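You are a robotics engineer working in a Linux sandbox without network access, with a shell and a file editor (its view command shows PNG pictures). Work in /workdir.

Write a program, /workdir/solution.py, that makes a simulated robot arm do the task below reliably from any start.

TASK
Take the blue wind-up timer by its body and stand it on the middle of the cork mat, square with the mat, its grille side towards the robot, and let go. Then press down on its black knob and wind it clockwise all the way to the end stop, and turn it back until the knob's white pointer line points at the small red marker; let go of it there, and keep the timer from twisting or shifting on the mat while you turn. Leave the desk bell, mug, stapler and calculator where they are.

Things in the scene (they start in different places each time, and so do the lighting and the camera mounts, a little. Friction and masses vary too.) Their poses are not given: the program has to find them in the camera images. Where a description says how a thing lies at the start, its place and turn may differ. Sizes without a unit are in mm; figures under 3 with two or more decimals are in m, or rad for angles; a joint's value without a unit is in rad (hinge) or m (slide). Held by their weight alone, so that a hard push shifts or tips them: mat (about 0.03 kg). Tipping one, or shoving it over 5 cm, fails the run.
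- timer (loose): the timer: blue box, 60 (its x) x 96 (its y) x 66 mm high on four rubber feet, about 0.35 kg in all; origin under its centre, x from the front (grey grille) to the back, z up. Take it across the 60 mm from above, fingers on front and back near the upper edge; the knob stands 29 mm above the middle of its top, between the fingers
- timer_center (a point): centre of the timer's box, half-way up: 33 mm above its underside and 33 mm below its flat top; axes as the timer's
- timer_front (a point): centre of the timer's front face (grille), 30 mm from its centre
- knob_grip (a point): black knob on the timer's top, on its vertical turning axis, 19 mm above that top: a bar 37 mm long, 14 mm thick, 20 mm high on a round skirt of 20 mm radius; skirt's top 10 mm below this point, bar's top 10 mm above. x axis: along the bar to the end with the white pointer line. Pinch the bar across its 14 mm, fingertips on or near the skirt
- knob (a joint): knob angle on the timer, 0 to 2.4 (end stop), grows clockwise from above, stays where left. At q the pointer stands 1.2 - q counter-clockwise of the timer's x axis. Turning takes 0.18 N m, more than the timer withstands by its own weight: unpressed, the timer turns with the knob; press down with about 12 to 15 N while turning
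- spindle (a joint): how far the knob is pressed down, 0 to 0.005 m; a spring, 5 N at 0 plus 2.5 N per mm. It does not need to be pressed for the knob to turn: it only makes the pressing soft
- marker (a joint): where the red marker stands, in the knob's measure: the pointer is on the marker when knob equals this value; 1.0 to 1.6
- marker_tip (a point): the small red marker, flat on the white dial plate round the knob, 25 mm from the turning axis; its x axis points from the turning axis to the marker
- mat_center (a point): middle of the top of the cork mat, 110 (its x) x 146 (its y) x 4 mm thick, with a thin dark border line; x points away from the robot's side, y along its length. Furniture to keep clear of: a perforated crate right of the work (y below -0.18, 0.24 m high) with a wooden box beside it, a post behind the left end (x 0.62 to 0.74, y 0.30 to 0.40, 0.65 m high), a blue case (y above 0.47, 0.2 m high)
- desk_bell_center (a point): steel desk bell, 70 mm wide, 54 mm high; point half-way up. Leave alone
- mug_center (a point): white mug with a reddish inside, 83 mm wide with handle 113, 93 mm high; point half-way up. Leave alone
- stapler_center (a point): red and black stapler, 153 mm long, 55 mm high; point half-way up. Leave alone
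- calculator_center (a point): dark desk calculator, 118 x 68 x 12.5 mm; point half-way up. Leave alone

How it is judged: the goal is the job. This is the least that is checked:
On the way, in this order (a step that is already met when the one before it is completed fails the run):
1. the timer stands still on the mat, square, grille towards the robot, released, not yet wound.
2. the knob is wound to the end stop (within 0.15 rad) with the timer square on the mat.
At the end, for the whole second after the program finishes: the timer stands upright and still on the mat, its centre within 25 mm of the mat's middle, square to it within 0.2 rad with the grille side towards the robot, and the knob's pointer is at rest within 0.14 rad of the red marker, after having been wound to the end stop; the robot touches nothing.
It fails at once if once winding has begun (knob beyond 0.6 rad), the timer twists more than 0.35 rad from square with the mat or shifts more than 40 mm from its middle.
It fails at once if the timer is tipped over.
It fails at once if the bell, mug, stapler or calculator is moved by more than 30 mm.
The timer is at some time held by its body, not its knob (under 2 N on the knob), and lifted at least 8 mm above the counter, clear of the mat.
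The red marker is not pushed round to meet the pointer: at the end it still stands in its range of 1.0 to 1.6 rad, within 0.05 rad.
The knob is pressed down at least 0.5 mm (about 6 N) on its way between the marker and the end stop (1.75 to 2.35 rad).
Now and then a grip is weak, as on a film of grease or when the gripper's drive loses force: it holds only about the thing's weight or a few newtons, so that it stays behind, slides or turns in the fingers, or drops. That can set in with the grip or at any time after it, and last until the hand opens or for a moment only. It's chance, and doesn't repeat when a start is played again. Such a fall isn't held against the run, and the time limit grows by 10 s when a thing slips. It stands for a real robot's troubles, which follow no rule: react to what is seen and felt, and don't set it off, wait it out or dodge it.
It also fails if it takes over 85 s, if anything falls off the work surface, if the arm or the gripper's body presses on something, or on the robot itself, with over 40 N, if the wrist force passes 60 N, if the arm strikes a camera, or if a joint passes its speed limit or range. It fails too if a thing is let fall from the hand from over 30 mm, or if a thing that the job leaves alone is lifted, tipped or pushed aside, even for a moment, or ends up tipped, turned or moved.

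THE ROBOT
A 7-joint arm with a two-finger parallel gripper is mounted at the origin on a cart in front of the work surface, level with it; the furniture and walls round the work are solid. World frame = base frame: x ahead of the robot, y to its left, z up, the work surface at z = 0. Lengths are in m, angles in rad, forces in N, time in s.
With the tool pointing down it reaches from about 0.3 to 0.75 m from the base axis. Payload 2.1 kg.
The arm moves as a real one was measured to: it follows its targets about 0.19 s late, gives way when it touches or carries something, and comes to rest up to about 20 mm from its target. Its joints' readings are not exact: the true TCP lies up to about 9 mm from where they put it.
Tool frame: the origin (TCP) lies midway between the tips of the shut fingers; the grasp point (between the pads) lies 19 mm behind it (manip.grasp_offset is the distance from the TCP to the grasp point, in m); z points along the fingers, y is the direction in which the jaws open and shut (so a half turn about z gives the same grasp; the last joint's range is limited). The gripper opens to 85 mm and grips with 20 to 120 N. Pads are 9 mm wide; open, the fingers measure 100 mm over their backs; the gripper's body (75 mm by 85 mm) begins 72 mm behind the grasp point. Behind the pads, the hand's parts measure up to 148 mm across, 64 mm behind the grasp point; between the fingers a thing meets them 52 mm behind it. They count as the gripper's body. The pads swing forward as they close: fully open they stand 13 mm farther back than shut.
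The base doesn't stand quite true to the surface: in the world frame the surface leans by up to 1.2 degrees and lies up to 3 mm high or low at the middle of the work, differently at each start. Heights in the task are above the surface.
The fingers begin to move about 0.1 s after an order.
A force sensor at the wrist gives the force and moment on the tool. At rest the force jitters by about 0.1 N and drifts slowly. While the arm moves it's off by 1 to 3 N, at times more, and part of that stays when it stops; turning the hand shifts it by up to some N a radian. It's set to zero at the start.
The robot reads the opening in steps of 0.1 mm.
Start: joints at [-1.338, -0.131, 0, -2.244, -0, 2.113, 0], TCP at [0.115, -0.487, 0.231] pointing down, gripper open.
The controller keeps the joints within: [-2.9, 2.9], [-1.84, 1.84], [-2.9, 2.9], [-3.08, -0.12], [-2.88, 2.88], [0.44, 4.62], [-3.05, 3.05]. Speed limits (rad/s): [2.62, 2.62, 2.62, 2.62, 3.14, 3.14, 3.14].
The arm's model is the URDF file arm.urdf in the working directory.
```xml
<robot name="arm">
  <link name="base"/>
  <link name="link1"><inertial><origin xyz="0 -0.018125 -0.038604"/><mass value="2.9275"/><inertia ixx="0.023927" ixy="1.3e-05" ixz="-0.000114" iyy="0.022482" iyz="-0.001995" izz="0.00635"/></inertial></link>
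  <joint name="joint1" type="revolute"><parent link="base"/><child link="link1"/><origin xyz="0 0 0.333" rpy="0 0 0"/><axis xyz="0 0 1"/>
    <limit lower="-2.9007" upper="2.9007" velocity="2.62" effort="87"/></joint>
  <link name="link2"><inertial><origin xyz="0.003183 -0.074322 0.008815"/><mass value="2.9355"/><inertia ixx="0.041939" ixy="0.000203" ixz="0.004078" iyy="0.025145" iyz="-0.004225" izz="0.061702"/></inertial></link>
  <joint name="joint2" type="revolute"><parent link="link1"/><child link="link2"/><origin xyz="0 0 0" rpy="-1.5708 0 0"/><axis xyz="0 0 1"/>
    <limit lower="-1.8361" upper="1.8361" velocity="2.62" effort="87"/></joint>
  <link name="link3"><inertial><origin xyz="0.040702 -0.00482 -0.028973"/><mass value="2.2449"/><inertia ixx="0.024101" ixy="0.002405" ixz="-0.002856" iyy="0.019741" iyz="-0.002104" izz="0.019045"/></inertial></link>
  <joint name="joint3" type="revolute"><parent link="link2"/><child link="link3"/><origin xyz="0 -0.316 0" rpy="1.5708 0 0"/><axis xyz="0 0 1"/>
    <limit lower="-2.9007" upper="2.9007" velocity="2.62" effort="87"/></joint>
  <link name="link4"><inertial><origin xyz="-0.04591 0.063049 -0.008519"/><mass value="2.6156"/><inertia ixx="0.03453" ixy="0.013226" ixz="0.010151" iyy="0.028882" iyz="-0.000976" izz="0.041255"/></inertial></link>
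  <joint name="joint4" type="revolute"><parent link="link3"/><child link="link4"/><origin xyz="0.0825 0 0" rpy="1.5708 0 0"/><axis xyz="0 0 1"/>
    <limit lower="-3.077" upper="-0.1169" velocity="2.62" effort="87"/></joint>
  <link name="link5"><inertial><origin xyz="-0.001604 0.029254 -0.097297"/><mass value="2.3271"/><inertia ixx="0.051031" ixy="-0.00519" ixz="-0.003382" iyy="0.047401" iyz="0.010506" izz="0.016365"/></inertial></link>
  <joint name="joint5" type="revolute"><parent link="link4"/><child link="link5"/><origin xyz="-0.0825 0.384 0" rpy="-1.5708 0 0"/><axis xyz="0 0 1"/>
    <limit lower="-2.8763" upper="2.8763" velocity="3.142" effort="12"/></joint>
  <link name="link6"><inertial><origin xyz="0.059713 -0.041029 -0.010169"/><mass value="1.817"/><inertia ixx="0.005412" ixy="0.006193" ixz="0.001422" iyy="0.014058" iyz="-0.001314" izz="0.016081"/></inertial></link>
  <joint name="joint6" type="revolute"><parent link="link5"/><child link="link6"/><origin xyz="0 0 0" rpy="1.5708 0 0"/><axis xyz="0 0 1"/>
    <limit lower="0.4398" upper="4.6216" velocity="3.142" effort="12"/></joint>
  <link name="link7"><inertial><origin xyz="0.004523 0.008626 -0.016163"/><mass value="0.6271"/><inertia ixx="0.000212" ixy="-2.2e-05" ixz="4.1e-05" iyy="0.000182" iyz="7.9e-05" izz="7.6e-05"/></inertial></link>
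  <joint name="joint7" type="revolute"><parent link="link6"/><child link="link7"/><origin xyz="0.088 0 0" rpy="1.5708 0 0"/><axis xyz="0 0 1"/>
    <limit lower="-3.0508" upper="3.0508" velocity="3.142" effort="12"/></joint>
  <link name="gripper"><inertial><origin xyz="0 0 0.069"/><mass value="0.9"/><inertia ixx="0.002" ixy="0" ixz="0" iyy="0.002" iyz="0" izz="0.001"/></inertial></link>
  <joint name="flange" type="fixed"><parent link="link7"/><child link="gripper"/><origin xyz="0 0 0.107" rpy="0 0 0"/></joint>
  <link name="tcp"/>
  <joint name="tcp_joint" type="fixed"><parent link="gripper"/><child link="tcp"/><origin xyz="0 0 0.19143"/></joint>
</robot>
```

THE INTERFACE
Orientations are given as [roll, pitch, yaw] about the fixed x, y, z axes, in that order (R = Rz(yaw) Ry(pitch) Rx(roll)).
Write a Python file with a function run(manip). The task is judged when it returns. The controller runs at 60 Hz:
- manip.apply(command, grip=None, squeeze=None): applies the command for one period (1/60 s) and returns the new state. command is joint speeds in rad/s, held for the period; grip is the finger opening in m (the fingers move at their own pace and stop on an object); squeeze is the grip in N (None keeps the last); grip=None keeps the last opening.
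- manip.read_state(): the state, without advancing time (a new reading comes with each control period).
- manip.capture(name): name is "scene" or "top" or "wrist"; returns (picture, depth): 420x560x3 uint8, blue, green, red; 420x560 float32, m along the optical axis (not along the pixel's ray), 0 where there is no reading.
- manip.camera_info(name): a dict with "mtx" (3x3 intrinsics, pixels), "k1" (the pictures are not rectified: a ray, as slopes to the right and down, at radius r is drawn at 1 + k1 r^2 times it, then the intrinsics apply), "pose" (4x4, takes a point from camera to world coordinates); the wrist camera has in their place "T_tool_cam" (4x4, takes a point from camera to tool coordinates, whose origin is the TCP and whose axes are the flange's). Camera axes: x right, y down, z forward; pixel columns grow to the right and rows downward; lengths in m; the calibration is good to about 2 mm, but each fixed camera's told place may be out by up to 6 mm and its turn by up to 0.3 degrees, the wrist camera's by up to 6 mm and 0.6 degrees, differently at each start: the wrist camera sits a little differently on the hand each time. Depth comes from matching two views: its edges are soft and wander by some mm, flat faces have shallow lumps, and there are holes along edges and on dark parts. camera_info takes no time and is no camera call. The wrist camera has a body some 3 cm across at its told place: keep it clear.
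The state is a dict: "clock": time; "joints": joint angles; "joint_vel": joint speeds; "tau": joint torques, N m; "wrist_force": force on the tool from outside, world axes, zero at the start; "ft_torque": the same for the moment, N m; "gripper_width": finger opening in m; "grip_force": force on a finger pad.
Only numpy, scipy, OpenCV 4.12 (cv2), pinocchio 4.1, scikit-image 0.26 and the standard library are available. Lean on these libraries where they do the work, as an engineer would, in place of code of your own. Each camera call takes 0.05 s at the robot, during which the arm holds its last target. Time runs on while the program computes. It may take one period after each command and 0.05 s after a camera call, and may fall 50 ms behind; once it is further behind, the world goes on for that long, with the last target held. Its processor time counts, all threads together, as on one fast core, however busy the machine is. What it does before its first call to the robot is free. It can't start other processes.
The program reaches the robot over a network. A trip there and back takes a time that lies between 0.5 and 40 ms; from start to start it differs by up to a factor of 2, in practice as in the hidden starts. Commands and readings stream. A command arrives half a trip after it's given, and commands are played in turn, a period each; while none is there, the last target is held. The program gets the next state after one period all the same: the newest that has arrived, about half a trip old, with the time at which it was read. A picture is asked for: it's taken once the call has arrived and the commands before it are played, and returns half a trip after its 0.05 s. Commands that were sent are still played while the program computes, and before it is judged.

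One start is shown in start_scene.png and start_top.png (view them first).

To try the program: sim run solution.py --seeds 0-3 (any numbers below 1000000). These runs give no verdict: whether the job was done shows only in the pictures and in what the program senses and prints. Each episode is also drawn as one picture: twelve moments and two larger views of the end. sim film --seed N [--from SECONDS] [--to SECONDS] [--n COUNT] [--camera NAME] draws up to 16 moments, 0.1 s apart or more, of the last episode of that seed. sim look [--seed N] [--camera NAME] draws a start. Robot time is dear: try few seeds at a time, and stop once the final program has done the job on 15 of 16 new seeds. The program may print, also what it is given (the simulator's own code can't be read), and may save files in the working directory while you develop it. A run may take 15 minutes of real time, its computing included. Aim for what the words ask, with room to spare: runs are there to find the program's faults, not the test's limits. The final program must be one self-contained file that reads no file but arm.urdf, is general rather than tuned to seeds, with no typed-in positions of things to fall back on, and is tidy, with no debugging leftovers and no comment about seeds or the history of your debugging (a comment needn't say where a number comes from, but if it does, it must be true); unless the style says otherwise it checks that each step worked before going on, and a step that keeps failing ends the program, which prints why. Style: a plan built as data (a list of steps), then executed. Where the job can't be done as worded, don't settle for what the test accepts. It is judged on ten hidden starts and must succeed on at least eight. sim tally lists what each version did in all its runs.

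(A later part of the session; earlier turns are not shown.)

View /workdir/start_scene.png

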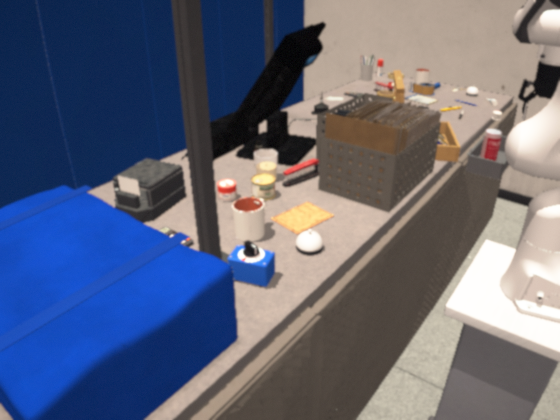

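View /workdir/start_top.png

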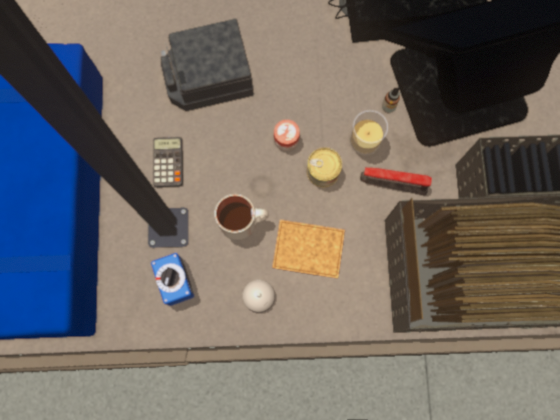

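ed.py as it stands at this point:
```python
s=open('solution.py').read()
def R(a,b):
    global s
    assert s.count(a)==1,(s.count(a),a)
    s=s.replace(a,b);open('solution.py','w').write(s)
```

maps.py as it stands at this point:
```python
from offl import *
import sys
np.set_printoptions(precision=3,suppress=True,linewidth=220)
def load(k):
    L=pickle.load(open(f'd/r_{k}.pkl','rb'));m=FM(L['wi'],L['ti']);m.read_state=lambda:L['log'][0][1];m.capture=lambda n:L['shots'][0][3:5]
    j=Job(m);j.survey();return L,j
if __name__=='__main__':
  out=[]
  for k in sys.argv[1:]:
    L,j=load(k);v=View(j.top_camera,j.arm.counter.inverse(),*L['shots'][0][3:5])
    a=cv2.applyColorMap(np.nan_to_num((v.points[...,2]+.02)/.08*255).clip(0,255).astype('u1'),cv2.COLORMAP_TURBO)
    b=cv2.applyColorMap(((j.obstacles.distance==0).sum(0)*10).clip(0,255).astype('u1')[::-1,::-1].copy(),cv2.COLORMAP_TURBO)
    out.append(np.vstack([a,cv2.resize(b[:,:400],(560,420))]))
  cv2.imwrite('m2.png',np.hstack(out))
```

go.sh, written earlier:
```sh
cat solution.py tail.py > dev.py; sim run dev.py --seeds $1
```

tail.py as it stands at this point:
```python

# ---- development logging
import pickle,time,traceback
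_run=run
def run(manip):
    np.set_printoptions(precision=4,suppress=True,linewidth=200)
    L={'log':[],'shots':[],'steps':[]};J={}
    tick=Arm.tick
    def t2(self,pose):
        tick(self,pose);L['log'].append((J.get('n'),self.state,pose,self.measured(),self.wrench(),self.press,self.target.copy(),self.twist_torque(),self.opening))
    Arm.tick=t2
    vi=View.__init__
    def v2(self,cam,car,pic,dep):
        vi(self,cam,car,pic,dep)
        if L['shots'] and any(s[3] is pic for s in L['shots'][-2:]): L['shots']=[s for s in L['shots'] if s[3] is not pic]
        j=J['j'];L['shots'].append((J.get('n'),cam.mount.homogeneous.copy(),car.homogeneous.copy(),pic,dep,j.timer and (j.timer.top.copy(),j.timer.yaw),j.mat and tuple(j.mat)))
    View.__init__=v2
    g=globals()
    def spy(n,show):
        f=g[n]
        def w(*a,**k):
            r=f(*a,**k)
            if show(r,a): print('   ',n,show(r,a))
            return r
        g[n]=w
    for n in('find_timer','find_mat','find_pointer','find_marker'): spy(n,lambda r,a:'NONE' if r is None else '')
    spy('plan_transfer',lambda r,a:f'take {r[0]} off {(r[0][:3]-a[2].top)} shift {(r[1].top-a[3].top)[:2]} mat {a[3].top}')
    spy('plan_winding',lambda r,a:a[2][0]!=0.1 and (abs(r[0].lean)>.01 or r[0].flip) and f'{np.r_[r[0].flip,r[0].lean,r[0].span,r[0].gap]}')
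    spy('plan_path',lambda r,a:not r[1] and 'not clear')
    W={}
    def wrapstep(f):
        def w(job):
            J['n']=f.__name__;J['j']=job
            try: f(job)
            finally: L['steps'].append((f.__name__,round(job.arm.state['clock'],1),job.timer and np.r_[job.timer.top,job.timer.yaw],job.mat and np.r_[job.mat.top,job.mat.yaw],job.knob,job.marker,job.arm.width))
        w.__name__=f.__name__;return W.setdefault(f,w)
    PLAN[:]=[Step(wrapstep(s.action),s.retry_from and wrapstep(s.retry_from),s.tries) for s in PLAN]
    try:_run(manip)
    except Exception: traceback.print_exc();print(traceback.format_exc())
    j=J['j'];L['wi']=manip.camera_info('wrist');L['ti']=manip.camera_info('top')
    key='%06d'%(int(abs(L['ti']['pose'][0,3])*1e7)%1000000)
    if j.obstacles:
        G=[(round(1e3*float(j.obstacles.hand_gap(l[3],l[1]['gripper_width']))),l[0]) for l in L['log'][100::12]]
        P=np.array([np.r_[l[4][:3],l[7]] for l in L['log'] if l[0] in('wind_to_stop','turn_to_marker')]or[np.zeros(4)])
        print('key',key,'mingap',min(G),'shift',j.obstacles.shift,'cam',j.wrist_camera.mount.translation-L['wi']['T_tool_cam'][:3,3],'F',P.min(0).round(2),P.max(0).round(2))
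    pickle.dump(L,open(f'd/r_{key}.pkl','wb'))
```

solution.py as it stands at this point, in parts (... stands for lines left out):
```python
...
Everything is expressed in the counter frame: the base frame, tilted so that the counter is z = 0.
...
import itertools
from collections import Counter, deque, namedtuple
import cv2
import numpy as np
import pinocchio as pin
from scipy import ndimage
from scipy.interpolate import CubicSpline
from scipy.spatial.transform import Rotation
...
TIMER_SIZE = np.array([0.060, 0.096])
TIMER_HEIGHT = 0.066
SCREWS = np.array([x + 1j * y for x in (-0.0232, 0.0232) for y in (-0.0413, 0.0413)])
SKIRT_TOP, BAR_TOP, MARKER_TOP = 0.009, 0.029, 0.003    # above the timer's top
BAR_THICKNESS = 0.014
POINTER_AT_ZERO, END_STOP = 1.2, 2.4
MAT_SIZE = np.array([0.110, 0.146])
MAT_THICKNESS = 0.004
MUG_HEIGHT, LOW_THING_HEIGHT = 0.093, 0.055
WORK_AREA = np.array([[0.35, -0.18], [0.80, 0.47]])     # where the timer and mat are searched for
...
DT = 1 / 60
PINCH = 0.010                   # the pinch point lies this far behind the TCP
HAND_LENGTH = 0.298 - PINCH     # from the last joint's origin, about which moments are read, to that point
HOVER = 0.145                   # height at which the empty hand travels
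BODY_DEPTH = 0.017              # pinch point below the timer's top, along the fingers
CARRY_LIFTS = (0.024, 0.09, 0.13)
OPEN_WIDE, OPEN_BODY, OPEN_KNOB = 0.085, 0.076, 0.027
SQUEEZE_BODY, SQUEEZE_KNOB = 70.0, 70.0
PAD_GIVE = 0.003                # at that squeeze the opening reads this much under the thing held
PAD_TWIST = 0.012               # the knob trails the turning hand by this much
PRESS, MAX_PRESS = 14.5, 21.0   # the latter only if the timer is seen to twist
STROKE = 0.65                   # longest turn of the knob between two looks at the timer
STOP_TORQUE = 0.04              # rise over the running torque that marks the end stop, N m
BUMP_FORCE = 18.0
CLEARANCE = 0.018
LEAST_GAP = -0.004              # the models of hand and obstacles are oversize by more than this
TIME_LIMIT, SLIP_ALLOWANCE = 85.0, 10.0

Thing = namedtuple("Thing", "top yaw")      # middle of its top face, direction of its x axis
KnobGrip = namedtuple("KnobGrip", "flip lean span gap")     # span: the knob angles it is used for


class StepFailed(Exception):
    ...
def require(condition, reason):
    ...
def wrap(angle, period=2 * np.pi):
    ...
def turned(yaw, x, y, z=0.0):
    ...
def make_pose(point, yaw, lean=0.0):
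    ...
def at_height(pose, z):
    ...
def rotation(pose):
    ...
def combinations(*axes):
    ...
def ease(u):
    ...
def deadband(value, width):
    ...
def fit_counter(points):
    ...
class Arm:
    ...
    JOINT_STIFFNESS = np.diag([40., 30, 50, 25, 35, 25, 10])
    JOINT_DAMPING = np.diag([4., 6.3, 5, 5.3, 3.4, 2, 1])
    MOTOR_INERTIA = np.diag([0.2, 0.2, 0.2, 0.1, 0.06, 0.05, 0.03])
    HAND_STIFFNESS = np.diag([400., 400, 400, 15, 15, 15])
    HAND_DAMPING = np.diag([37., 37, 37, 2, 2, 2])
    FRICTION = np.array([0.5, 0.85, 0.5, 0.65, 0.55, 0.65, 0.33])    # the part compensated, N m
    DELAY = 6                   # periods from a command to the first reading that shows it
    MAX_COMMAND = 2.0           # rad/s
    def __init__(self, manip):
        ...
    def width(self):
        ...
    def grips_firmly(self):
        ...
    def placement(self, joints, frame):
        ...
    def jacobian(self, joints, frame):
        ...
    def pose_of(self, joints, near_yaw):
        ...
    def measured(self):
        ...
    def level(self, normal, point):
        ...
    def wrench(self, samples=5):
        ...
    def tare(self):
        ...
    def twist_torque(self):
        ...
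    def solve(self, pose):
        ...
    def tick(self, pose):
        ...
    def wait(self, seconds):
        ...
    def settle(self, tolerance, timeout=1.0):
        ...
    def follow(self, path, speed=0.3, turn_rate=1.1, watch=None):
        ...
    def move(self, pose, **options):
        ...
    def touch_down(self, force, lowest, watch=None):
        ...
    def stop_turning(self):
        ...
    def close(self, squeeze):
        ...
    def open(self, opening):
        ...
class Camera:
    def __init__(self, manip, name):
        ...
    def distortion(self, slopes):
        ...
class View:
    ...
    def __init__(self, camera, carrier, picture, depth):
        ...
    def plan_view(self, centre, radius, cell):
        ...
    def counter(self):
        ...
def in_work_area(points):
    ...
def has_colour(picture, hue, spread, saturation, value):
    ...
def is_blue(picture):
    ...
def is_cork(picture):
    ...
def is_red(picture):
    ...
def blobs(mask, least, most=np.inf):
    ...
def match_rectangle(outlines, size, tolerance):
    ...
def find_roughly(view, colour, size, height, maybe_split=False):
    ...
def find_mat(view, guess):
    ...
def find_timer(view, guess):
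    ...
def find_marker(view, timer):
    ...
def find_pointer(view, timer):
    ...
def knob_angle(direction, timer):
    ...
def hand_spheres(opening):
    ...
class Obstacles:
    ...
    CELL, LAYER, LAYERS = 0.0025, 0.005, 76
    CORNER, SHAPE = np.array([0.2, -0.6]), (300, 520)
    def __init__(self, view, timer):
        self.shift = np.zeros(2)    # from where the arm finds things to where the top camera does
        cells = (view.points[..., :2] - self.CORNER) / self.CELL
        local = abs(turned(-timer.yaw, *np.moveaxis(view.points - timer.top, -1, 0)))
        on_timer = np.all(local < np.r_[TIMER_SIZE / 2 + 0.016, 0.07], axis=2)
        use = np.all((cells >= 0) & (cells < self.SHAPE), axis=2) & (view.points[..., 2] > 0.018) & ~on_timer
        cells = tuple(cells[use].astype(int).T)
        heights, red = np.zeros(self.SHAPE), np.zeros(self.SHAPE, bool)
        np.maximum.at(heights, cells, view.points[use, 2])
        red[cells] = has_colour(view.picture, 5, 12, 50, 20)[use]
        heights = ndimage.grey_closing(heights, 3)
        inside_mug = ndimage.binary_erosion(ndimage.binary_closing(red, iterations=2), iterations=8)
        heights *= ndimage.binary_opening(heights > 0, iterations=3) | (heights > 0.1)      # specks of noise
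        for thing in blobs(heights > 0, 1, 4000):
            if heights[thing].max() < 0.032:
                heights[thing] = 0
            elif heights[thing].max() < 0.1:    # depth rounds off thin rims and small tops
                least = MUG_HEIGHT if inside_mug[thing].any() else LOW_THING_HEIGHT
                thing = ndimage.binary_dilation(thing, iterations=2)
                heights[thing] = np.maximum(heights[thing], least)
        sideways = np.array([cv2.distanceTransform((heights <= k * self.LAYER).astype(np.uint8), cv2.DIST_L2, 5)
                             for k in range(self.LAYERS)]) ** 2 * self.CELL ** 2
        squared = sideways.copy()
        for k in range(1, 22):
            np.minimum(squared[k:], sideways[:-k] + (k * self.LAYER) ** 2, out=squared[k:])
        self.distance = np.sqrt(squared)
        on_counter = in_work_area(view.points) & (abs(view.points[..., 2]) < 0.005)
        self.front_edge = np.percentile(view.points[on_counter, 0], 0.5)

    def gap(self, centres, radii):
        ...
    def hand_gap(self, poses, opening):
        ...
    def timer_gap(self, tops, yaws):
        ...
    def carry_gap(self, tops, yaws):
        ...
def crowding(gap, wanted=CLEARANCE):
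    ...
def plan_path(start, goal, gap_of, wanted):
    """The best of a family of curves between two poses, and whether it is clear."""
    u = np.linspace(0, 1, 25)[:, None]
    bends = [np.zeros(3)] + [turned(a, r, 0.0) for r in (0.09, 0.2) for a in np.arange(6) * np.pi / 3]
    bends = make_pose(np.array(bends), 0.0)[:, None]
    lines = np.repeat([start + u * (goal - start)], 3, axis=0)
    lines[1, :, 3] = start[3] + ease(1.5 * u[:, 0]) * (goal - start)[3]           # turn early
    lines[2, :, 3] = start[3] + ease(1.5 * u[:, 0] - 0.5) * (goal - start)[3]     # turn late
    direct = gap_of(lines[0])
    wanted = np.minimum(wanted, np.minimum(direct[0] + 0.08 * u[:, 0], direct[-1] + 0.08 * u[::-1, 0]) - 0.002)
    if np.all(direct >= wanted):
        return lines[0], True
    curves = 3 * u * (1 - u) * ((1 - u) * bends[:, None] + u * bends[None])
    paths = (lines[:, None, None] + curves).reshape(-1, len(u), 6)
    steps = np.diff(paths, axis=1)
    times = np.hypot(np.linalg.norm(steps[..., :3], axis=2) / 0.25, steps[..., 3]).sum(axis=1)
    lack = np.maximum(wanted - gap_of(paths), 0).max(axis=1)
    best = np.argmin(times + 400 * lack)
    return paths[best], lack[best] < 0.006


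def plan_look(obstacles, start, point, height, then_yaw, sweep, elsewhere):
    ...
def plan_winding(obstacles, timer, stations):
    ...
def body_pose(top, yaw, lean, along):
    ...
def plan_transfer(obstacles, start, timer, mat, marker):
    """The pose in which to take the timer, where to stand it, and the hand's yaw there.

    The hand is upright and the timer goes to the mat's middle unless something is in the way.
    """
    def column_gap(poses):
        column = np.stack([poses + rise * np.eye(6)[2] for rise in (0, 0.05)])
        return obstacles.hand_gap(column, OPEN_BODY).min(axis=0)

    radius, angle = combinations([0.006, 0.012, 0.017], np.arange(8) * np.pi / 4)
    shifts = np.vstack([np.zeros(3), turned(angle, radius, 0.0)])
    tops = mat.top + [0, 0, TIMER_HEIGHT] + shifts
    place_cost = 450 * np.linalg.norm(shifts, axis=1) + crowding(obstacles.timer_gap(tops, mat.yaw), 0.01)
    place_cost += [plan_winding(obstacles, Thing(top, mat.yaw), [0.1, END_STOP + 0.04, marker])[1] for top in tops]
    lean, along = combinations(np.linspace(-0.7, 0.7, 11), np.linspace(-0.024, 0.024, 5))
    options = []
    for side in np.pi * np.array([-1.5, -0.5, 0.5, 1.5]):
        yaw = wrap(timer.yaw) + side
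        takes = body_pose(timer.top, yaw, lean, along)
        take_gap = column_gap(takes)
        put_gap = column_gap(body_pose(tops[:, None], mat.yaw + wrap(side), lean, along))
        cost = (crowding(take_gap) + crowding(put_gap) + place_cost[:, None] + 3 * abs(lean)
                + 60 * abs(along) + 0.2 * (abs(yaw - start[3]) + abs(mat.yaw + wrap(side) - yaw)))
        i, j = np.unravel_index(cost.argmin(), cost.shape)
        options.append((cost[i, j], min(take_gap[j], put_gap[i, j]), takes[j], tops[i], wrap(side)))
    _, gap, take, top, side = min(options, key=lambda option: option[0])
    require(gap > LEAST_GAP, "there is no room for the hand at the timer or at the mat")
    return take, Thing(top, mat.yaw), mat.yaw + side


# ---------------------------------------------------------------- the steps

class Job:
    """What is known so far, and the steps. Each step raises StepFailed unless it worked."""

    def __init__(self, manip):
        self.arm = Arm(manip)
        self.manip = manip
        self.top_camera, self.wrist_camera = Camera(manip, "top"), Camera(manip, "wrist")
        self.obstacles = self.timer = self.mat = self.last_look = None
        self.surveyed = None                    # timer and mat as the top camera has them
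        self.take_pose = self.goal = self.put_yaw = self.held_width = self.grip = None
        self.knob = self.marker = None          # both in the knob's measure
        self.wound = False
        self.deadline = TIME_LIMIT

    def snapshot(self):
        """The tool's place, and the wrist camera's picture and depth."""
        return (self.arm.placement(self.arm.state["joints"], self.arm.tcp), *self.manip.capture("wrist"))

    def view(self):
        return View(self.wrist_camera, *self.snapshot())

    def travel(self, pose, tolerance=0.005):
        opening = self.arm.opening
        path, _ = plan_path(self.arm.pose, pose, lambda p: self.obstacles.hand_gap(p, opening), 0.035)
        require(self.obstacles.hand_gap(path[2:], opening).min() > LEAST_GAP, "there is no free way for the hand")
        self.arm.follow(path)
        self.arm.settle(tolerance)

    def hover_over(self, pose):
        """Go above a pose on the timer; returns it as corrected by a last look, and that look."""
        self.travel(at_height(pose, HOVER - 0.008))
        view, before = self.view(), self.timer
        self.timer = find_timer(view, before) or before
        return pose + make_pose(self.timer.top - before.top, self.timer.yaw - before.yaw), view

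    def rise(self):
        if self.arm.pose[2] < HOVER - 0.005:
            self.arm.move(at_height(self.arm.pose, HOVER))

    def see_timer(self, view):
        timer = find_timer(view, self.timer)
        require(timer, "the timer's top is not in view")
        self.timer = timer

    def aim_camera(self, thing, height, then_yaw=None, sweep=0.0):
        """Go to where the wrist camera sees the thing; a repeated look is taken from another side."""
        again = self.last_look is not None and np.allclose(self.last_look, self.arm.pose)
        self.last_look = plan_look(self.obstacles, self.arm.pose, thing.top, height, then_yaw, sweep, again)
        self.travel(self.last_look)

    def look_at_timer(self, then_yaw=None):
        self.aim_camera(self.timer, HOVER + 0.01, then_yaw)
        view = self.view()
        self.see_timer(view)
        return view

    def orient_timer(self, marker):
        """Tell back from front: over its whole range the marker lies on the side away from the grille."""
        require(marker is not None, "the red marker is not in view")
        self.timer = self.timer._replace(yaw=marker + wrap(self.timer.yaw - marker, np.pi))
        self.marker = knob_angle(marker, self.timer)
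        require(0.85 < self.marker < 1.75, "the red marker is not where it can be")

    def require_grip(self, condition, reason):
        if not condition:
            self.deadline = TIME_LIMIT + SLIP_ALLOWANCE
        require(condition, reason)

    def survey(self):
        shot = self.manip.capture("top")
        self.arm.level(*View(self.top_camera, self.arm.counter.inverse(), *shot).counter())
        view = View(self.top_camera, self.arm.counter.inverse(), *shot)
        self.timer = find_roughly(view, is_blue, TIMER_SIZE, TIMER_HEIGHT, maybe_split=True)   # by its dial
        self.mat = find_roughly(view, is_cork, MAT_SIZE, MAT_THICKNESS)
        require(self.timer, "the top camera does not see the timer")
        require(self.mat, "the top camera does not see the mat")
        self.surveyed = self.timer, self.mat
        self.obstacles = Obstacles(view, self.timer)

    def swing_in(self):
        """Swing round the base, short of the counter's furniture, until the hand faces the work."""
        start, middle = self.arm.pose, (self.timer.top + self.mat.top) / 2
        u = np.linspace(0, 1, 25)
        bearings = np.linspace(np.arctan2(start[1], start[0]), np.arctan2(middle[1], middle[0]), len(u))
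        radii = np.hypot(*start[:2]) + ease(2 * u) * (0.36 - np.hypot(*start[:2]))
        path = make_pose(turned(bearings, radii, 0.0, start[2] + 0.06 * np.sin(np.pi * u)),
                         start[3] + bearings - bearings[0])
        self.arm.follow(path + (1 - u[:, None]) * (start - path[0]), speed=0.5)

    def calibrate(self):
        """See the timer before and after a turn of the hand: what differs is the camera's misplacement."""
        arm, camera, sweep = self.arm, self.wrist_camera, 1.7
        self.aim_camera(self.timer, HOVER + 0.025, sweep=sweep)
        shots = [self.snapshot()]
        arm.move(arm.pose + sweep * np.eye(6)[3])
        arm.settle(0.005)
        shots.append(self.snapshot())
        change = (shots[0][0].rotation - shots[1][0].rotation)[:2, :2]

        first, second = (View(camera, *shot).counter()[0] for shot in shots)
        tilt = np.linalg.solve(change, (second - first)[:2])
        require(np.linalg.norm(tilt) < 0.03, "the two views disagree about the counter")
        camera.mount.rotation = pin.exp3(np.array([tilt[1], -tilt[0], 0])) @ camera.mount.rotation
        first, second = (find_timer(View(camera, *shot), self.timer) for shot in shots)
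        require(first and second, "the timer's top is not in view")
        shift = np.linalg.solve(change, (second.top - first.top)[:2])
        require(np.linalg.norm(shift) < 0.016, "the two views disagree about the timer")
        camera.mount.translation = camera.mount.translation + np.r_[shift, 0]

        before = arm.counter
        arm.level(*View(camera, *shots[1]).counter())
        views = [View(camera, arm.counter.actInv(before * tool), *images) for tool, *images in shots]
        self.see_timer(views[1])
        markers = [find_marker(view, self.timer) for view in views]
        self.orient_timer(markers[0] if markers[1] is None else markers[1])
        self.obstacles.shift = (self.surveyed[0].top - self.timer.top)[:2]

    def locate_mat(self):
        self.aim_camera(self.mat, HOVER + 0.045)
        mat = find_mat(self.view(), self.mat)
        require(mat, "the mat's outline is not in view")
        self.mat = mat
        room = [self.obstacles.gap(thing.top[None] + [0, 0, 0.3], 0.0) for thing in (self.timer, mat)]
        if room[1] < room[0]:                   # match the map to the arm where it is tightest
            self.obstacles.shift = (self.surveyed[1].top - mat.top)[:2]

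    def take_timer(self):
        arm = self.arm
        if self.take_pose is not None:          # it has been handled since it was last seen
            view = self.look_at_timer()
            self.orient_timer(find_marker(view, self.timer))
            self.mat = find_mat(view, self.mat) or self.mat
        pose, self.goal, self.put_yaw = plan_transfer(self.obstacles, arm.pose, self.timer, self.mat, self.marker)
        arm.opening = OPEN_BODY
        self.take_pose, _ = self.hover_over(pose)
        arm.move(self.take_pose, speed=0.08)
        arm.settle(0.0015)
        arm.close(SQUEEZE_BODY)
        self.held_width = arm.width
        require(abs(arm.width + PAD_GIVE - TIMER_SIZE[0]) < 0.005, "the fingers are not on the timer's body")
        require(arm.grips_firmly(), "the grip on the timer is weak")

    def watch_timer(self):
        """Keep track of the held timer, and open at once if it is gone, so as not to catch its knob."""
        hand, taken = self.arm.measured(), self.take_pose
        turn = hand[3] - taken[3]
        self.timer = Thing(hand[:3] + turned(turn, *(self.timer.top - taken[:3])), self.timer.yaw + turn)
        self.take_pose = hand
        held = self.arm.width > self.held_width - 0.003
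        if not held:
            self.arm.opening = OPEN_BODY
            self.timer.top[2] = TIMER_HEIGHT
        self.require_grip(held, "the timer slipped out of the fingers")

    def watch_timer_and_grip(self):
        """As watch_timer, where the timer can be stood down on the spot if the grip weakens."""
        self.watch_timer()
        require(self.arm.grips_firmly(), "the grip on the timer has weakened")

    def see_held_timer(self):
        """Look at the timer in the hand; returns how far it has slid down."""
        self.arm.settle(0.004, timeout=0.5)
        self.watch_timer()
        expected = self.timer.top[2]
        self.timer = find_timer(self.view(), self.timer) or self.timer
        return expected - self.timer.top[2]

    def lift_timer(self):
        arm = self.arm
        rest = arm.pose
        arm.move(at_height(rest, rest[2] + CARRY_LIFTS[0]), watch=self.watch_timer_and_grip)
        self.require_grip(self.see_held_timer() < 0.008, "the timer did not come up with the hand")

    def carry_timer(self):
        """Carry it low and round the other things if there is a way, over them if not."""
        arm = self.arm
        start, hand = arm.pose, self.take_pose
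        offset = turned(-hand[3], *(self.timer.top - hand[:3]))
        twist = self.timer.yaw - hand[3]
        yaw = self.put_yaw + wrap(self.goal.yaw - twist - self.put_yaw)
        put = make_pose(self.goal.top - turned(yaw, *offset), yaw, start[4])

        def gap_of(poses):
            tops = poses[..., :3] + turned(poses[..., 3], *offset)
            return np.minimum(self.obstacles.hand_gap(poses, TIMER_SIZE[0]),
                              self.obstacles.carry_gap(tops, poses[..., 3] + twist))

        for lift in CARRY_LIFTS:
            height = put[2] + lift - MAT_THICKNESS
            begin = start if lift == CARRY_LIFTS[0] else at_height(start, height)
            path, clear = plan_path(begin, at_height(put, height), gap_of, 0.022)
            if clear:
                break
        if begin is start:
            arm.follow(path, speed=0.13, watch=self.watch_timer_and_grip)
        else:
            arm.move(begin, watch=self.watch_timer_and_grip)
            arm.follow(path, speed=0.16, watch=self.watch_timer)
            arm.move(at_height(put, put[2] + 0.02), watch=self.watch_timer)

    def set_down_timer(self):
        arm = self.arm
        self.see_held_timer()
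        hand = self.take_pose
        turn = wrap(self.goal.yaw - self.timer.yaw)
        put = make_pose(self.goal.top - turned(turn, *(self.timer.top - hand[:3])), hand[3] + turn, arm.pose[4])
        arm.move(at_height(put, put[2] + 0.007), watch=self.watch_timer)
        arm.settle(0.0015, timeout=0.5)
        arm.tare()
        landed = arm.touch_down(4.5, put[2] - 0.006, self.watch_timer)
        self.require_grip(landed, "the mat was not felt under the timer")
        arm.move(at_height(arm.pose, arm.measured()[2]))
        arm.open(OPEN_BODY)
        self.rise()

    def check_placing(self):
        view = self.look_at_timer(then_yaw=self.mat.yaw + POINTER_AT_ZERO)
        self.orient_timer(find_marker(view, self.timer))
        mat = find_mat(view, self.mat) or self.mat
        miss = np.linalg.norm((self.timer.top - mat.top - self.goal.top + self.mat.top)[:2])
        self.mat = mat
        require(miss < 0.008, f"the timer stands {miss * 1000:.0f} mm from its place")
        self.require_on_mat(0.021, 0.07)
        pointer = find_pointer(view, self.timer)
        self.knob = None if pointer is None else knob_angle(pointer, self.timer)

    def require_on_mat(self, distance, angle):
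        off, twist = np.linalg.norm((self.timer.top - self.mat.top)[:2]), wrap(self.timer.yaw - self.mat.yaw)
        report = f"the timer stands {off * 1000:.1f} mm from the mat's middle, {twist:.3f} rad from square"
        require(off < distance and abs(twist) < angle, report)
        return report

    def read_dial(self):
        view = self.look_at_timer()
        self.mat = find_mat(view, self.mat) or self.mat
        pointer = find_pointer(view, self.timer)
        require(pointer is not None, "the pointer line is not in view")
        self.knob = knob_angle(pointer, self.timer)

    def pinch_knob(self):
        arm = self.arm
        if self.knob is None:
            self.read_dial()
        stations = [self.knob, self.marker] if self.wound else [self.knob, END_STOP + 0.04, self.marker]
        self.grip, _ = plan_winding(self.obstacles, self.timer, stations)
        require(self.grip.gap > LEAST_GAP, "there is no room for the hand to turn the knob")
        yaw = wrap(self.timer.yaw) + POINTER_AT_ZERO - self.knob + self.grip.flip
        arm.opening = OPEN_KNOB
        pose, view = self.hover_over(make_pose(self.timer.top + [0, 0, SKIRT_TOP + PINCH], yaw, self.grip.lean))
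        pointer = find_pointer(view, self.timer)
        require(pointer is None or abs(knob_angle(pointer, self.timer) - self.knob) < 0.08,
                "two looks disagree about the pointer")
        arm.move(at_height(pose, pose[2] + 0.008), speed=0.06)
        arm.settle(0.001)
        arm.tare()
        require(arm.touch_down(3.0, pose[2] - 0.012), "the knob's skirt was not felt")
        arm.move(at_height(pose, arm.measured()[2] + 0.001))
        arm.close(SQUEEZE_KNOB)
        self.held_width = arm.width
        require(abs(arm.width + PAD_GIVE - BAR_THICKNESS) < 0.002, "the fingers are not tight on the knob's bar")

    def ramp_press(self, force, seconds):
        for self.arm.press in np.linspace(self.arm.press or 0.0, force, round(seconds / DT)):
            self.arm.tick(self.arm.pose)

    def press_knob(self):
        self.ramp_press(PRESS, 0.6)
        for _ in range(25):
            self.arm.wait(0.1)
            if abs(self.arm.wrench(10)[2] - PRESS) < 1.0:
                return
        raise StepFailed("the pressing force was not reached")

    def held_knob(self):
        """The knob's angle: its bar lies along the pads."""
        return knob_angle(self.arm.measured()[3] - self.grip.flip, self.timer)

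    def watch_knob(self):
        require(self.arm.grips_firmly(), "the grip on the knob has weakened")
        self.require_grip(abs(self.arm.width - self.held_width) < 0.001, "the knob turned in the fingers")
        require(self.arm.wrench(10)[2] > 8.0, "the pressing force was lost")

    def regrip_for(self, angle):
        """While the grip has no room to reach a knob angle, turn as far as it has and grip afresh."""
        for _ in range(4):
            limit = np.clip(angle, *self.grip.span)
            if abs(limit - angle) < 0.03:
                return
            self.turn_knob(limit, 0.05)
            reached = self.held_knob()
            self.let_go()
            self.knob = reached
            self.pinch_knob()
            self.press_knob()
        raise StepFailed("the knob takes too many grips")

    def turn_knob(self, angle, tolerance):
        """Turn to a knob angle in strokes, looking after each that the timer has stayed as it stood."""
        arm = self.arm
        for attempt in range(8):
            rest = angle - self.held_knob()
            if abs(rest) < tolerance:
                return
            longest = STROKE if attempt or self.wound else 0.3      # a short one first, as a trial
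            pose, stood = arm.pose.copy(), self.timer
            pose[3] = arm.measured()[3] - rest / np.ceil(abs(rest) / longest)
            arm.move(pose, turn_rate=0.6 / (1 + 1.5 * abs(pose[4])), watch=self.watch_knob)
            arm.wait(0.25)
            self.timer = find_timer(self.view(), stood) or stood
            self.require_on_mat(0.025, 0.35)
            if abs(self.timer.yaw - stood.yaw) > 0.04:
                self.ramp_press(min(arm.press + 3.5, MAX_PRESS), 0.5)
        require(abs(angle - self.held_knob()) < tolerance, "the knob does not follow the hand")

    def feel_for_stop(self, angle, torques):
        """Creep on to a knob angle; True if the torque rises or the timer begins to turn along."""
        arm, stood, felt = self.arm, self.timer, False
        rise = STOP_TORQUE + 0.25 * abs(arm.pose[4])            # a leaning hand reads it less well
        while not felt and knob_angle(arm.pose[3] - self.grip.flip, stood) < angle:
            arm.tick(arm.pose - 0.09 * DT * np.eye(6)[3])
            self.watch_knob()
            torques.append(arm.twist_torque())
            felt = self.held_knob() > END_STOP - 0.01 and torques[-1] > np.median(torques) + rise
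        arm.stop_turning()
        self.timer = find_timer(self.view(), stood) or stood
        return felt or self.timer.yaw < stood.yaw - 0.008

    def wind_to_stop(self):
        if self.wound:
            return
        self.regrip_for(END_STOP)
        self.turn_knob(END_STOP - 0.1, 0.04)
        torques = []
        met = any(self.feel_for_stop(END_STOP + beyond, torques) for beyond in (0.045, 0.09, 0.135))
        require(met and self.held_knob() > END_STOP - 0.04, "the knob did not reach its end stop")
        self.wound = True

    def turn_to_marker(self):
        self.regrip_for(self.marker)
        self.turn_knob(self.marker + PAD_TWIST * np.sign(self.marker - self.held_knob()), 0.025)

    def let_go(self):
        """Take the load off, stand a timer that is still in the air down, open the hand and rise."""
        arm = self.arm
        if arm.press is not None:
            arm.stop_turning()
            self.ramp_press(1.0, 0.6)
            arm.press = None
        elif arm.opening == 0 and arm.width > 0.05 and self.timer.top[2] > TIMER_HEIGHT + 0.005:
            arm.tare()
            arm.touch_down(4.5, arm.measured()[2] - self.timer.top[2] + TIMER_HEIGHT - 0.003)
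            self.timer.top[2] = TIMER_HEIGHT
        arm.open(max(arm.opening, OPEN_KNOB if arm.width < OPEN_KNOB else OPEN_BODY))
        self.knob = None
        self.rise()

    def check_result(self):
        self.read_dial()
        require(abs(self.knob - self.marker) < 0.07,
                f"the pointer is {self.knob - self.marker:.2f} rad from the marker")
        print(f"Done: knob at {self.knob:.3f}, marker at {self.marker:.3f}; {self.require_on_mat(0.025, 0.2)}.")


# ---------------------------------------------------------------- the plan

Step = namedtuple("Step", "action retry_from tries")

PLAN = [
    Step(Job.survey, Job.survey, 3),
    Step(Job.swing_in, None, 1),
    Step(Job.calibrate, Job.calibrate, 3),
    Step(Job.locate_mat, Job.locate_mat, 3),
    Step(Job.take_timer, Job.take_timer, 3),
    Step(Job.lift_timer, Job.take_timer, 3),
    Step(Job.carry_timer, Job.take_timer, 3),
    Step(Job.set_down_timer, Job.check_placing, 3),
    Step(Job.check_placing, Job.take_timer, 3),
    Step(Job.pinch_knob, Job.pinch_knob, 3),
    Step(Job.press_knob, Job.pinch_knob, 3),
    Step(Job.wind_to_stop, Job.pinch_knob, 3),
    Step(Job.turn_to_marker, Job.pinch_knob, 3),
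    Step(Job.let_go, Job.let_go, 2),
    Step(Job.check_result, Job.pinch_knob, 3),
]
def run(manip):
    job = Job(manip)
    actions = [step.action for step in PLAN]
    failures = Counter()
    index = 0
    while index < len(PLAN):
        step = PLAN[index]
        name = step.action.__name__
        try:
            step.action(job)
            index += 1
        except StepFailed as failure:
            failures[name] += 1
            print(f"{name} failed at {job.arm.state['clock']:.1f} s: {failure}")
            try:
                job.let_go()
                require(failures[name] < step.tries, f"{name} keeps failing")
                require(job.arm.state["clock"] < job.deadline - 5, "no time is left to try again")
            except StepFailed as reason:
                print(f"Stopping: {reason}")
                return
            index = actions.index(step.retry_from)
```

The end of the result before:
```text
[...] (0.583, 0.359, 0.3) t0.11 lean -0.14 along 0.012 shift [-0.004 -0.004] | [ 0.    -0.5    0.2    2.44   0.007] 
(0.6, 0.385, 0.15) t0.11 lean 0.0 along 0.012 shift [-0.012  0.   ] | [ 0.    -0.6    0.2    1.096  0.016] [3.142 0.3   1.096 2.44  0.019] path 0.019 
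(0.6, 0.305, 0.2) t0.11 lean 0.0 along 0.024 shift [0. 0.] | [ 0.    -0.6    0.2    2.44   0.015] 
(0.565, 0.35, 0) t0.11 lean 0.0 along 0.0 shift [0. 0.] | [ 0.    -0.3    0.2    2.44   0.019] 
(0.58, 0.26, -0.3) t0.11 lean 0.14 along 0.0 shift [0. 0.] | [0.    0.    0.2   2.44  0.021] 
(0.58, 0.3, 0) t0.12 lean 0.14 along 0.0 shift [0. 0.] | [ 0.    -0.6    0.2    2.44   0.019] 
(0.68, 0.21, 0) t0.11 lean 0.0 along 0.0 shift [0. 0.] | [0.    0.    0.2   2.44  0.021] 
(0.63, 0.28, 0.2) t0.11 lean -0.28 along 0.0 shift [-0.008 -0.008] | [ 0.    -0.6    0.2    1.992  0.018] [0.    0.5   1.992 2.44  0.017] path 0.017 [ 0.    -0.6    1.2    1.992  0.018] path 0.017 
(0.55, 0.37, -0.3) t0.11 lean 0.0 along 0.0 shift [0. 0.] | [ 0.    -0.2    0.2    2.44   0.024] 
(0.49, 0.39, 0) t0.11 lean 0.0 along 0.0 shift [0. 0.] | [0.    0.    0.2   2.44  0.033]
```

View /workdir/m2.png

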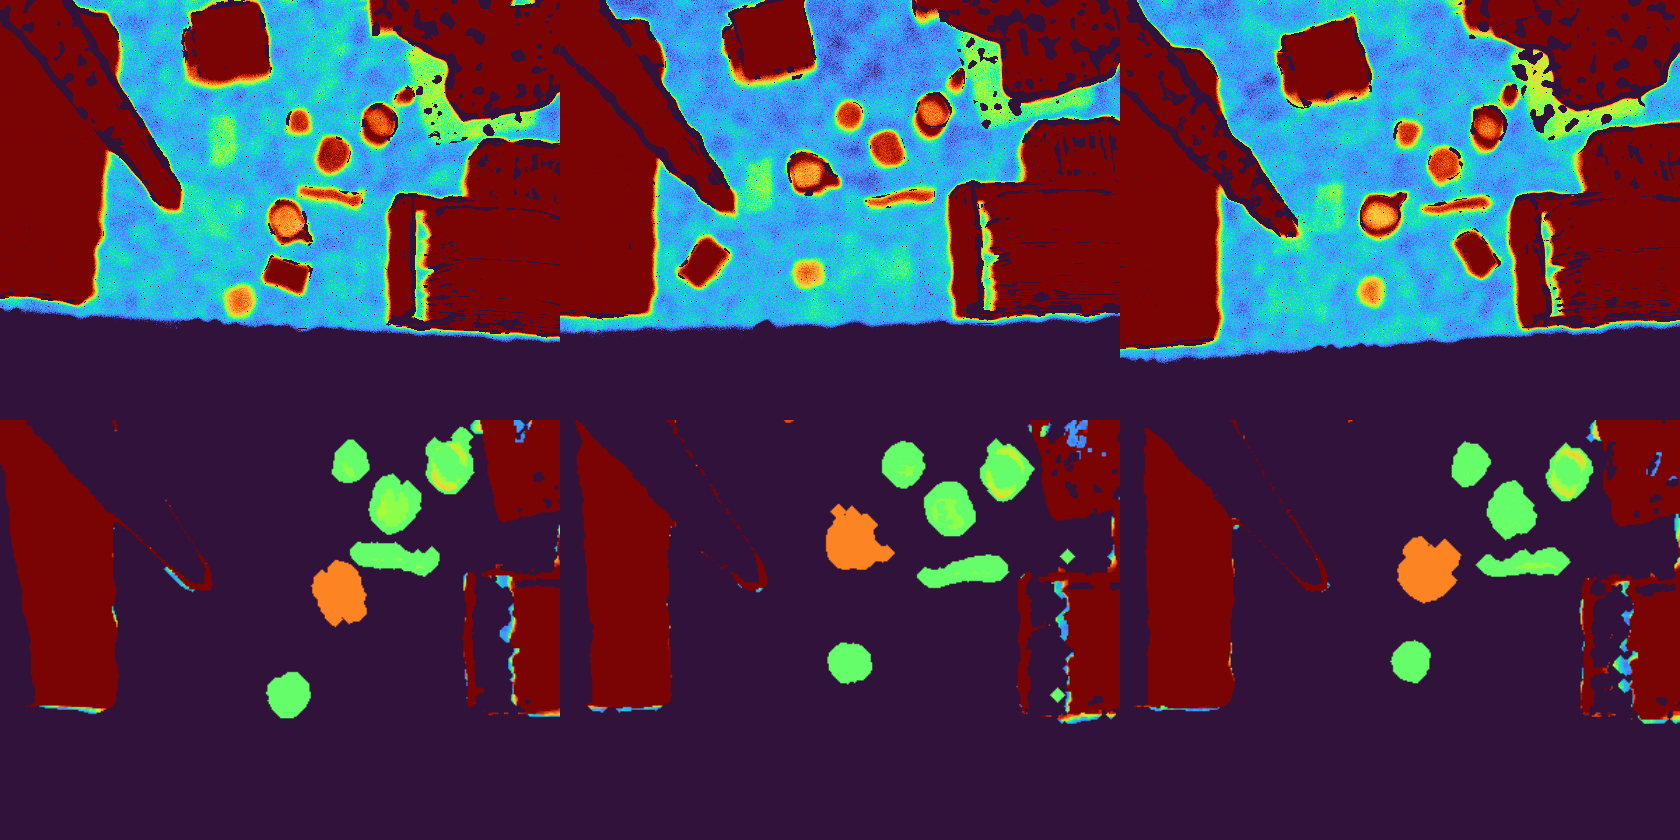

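```bash
cd /workdir; python3 - <<'E'
from ed import R
R('''        heights *= ndimage.binary_opening(heights > 0, iterations=3) | (heights > 0.1)      # specks of noise
''','')
R('''            if heights[thing].max() < 0.032:
                heights[thing] = 0
            elif heights[thing].max() < 0.1:    #''','''            peak = heights[thing].max()
            if peak < (0.032 if thing.sum() > 200 else 0.06):       # noise
                heights[thing] = 0
            elif peak < 0.1:                    #''')
t=open('tail.py').read()
t=t.replace("    key=","    L['end']=manip.capture('top')[0]\n    key=")
t=t.replace("    W={}\n","""    W={}
    ffs=Job.feel_for_stop
    def f2(self,a,tq):
        y=self.timer.yaw;r=ffs(self,a,tq);print('    stop',r,'knob %.3f rise %.3f twist %.3f'%(self.held_knob(),tq[-1]-np.median(tq),self.timer.yaw-y));return r
    Job.feel_for_stop=f2
""")
open('tail.py','w').write(t)
E
python3 maps.py 912936 096314 052386; for s in 6 1 3; do sh go.sh $s; done | grep -v drawn
```

View /workdir/m2.png

```text
seed 6: ran (61.23 s, 0.89 s of it while the program computed)
  peaks (forces smoothed over 0.04 s; joint_speed as a share of its limit): {'wrist_N': 16.43, 'joint_speed': 0.59}
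  printed:
        plan_transfer take [ 0.5212  0.0792  0.0499  1.2958 -0.28    0.    ] off [ 0.      0.     -0.0163] shift [ 0.    -0.017] mat [0.6601 0.2624 0.0059]
        plan_path not clear
        plan_winding [ 0.     -0.6     0.1848  1.3124  0.0105]
        find_timer NONE
        plan_winding [ 0.      0.2     1.0806  2.44   -0.001 ]
        stop True knob 2.417 rise 0.043 twist -0.023
        find_mat NONE
    Done: knob at 1.074, marker at 1.081; the timer stands 19.4 mm from the mat's middle, -0.023 rad from square.
    key 912936 mingap (-2, 'check_result') shift [-0.0057  0.008 ] cam [-0.0011  0.0038 -0.    ] F [-2.64 -2.76 -1.58 -0.21] [ 1.96  2.53 16.87  0.33]
1 run
seed 1: ran (48.53 s, 0.92 s of it while the program computed)
  peaks (forces smoothed over 0.04 s; joint_speed as a share of its limit): {'wrist_N': 15.15, 'joint_speed': 0.58}
  printed:
        plan_transfer take [0.5536 0.3899 0.0493 2.4531 0.     0.    ] off [ 0.     0.    -0.017] shift [0. 0.] mat [0.545  0.019  0.0015]
        plan_path not clear
        stop True knob 2.418 rise 0.040 twist -0.012
    Done: knob at 1.302, marker at 1.312; the timer stands 1.2 mm from the mat's middle, -0.006 rad from square.
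    key 096314 mingap (8, 'locate_mat') shift [-0.0148  0.0101] cam [-0.0032 -0.0022  0.    ] F [ 0.63  0.08 13.65 -0.22] [ 2.05  2.26 15.83  0.2 ]
1 run
seed 3: ran (42.43 s, 0.81 s of it while the program computed)
  peaks (forces smoothed over 0.04 s; joint_speed as a share of its limit): {'wrist_N': 15.69, 'joint_speed': 0.63}
  printed:
        plan_transfer take [ 0.6147  0.2182  0.0491 -0.8461  0.      0.    ] off [ 0.     0.    -0.017] shift [0. 0.] mat [0.553  0.0552 0.0037]
        stop True knob 2.417 rise 0.046 twist -0.007
    Done: knob at 1.287, marker at 1.284; the timer stands 1.3 mm from the mat's middle, -0.004 rad from square.
    key 612348 mingap (38, 'calibrate') shift [-0.0078  0.0026] cam [-0.0003  0.0024 -0.    ] F [-0.79  0.34 13.64 -0.19] [ 1.33  2.46 15.88  0.24]
1 run
```

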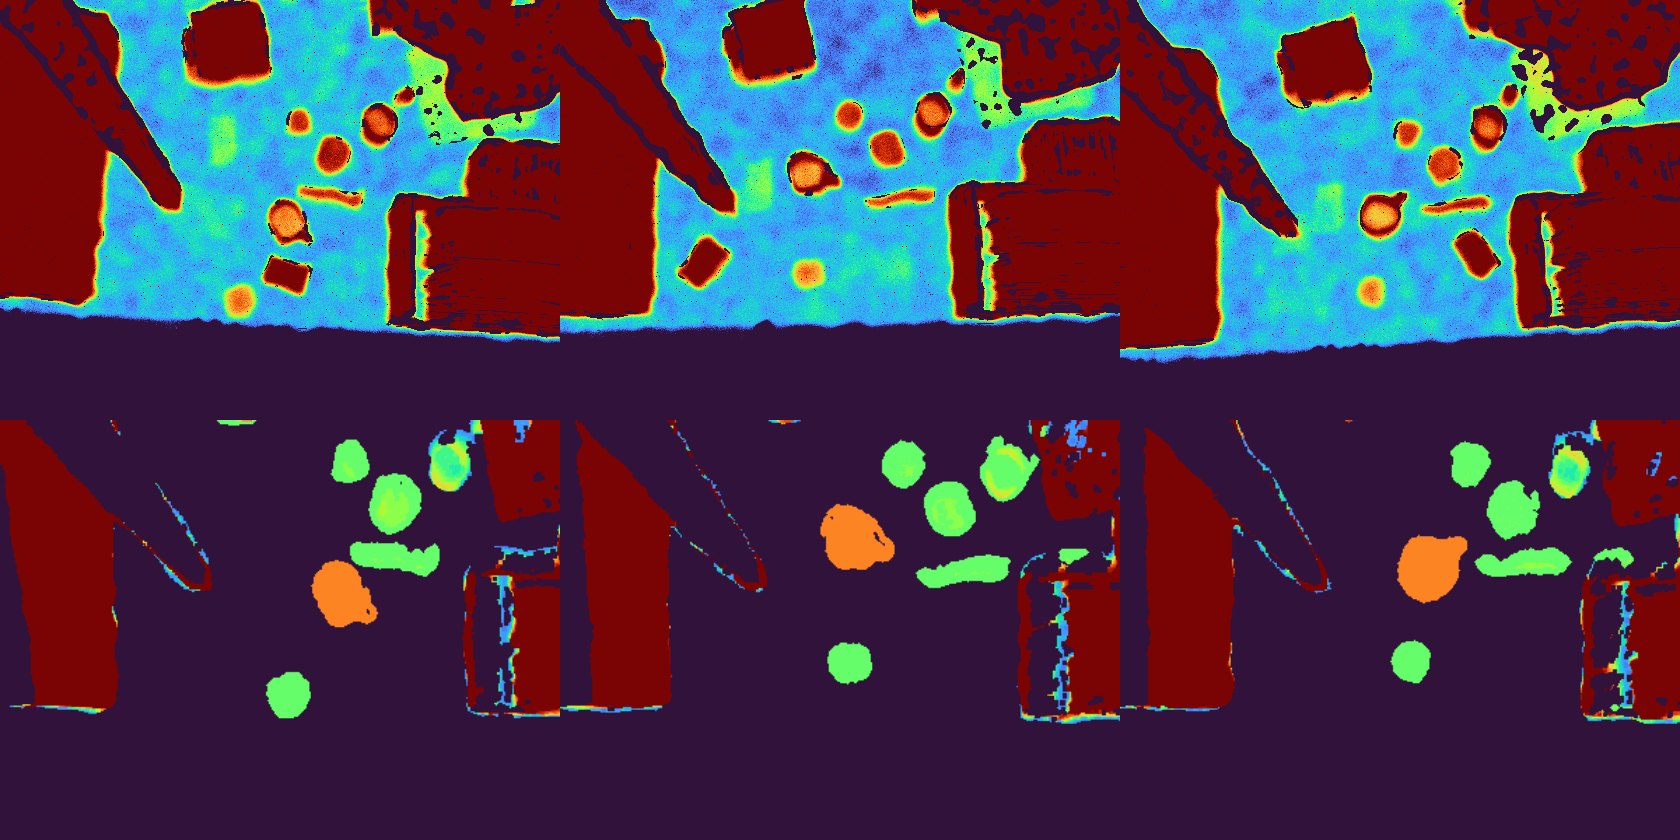

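```bash
cd /workdir; python3 - <<'E'
from ed import R
import ed
def between(a,b): return ed.s[ed.s.index(a):ed.s.index(b)]
R('and whether it is clear."""','and how much of the wanted gap it lacks."""')
R('return lines[0], True','return lines[0], 0.0')
R('lack[best] < 0.006','lack[best]')
R(between('        for lift in CARRY_LIFTS','    def set_down_timer'),'''        options = []
        for lift in CARRY_LIFTS:
            height = put[2] + lift - MAT_THICKNESS
            begin = start if lift == CARRY_LIFTS[0] else at_height(start, height)
            path, lack = plan_path(begin, at_height(put, height), gap_of, 0.022)
            options.append((lack + 0.1 * lift, lift, path))
            if lack < 0.006:
                break
        _, lift, path = min(options, key=lambda option: option[0])
        require(gap_of(path)[2:].min() > LEAST_GAP, "there is no free way to the mat")
        if lift == CARRY_LIFTS[0]:
            arm.follow(path, speed=0.13, watch=self.watch_timer_and_grip)
        else:
            arm.move(path[0], watch=self.watch_timer_and_grip)
            arm.follow(path, speed=0.16, watch=self.watch_timer)
            arm.move(at_height(put, put[2] + 0.02), watch=self.watch_timer)

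''')
R(between('        elif arm.opening == 0','        arm.open(max('),'''        elif arm.opening == 0 and arm.width > OPEN_KNOB:
            resting = self.take_pose[2] - (self.timer.top[2] - TIMER_HEIGHT)
            if arm.pose[2] > resting + 0.003:
                arm.wait(0.15)
                arm.tare()
                arm.touch_down(LANDING_FORCE, resting - 0.003)
            self.timer.top[2] = TIMER_HEIGHT
''')
R('arm.touch_down(4.5,','arm.touch_down(LANDING_FORCE,')
R('arm.touch_down(3.0,','arm.touch_down(TOUCH_FORCE,')
R('BUMP_FORCE = 18.0','TOUCH_FORCE, LANDING_FORCE, BUMP_FORCE = 3.0, 4.5, 18.0')
R('''        for self.arm.press in np.linspace(self.arm.press or 0.0, force, round(seconds / DT)):
''','''        for press in np.linspace(self.arm.press or 0.0, force, round(seconds / DT)):
            self.arm.press = press
''')
R('job.deadline - 5','job.deadline - RETRY_TIME')
R('TIME_LIMIT, SLIP_ALLOWANCE = 85.0, 10.0','TIME_LIMIT, SLIP_ALLOWANCE, RETRY_TIME = 85.0, 10.0, 12.0')
R('Job.take_timer, Job.take_timer, 3','Job.take_timer, Job.take_timer, 4')
R('Job.pinch_knob, Job.pinch_knob, 3','Job.pinch_knob, Job.pinch_knob, 4')
E
sed -i "s/not r\[1\] and 'not clear'/r[1]>.006 and 'lack %.3f'%r[1]/" tail.py
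cat solution.py tail.py > dev.py; cat >> dev.py <<'E'
_r2=run
def run(manip):
    class P:
        n=m=0
        def __getattr__(s,a): return getattr(manip,a)
        def apply(s,c,grip,squeeze):
            w=manip.read_state()['gripper_width']
            if grip==0 and w>.05: s.n+=1
            if grip==0 and w<.02: s.m+=1
            if grip>0 and s.n>190: s.n=-1e9
            if grip>0 and s.m>260: s.m=-1e9
            return manip.apply(c,grip=grip,squeeze=20 if s.n>190 or s.m>260 else squeeze)
    _r2(P())
E
sim run dev.py --seeds 38
```

```text
seed 38: ran (48.1 s, 0.97 s of it while the program computed)
  peaks (forces smoothed over 0.04 s; joint_speed as a share of its limit): {'wrist_N': 16.74, 'joint_speed': 0.59}
  printed:
        plan_transfer take [ 0.5352 -0.0202  0.0491 -1.4304  0.      0.    ] off [ 0.     0.    -0.017] shift [0. 0.] mat [0.5615 0.2741 0.0073]
        plan_path lack 0.016
        plan_winding [ 0.     -0.1     0.1999  2.44    0.0309]
        stop True knob 2.415 rise 0.065 twist -0.005
    Done: knob at 1.322, marker at 1.323; the timer stands 0.8 mm from the mat's middle, -0.001 rad from square.
    key 535892 mingap (31, 'pinch_knob') shift [-0.0024  0.0107] cam [-0.0037  0.0026 -0.    ] F [-0.96 -2.16 13.53 -0.2 ] [ 1.86  0.36 15.48  0.3 ]
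seed 38 drawn, picture: /workdir/pics/film_21_38.png
1 run
```

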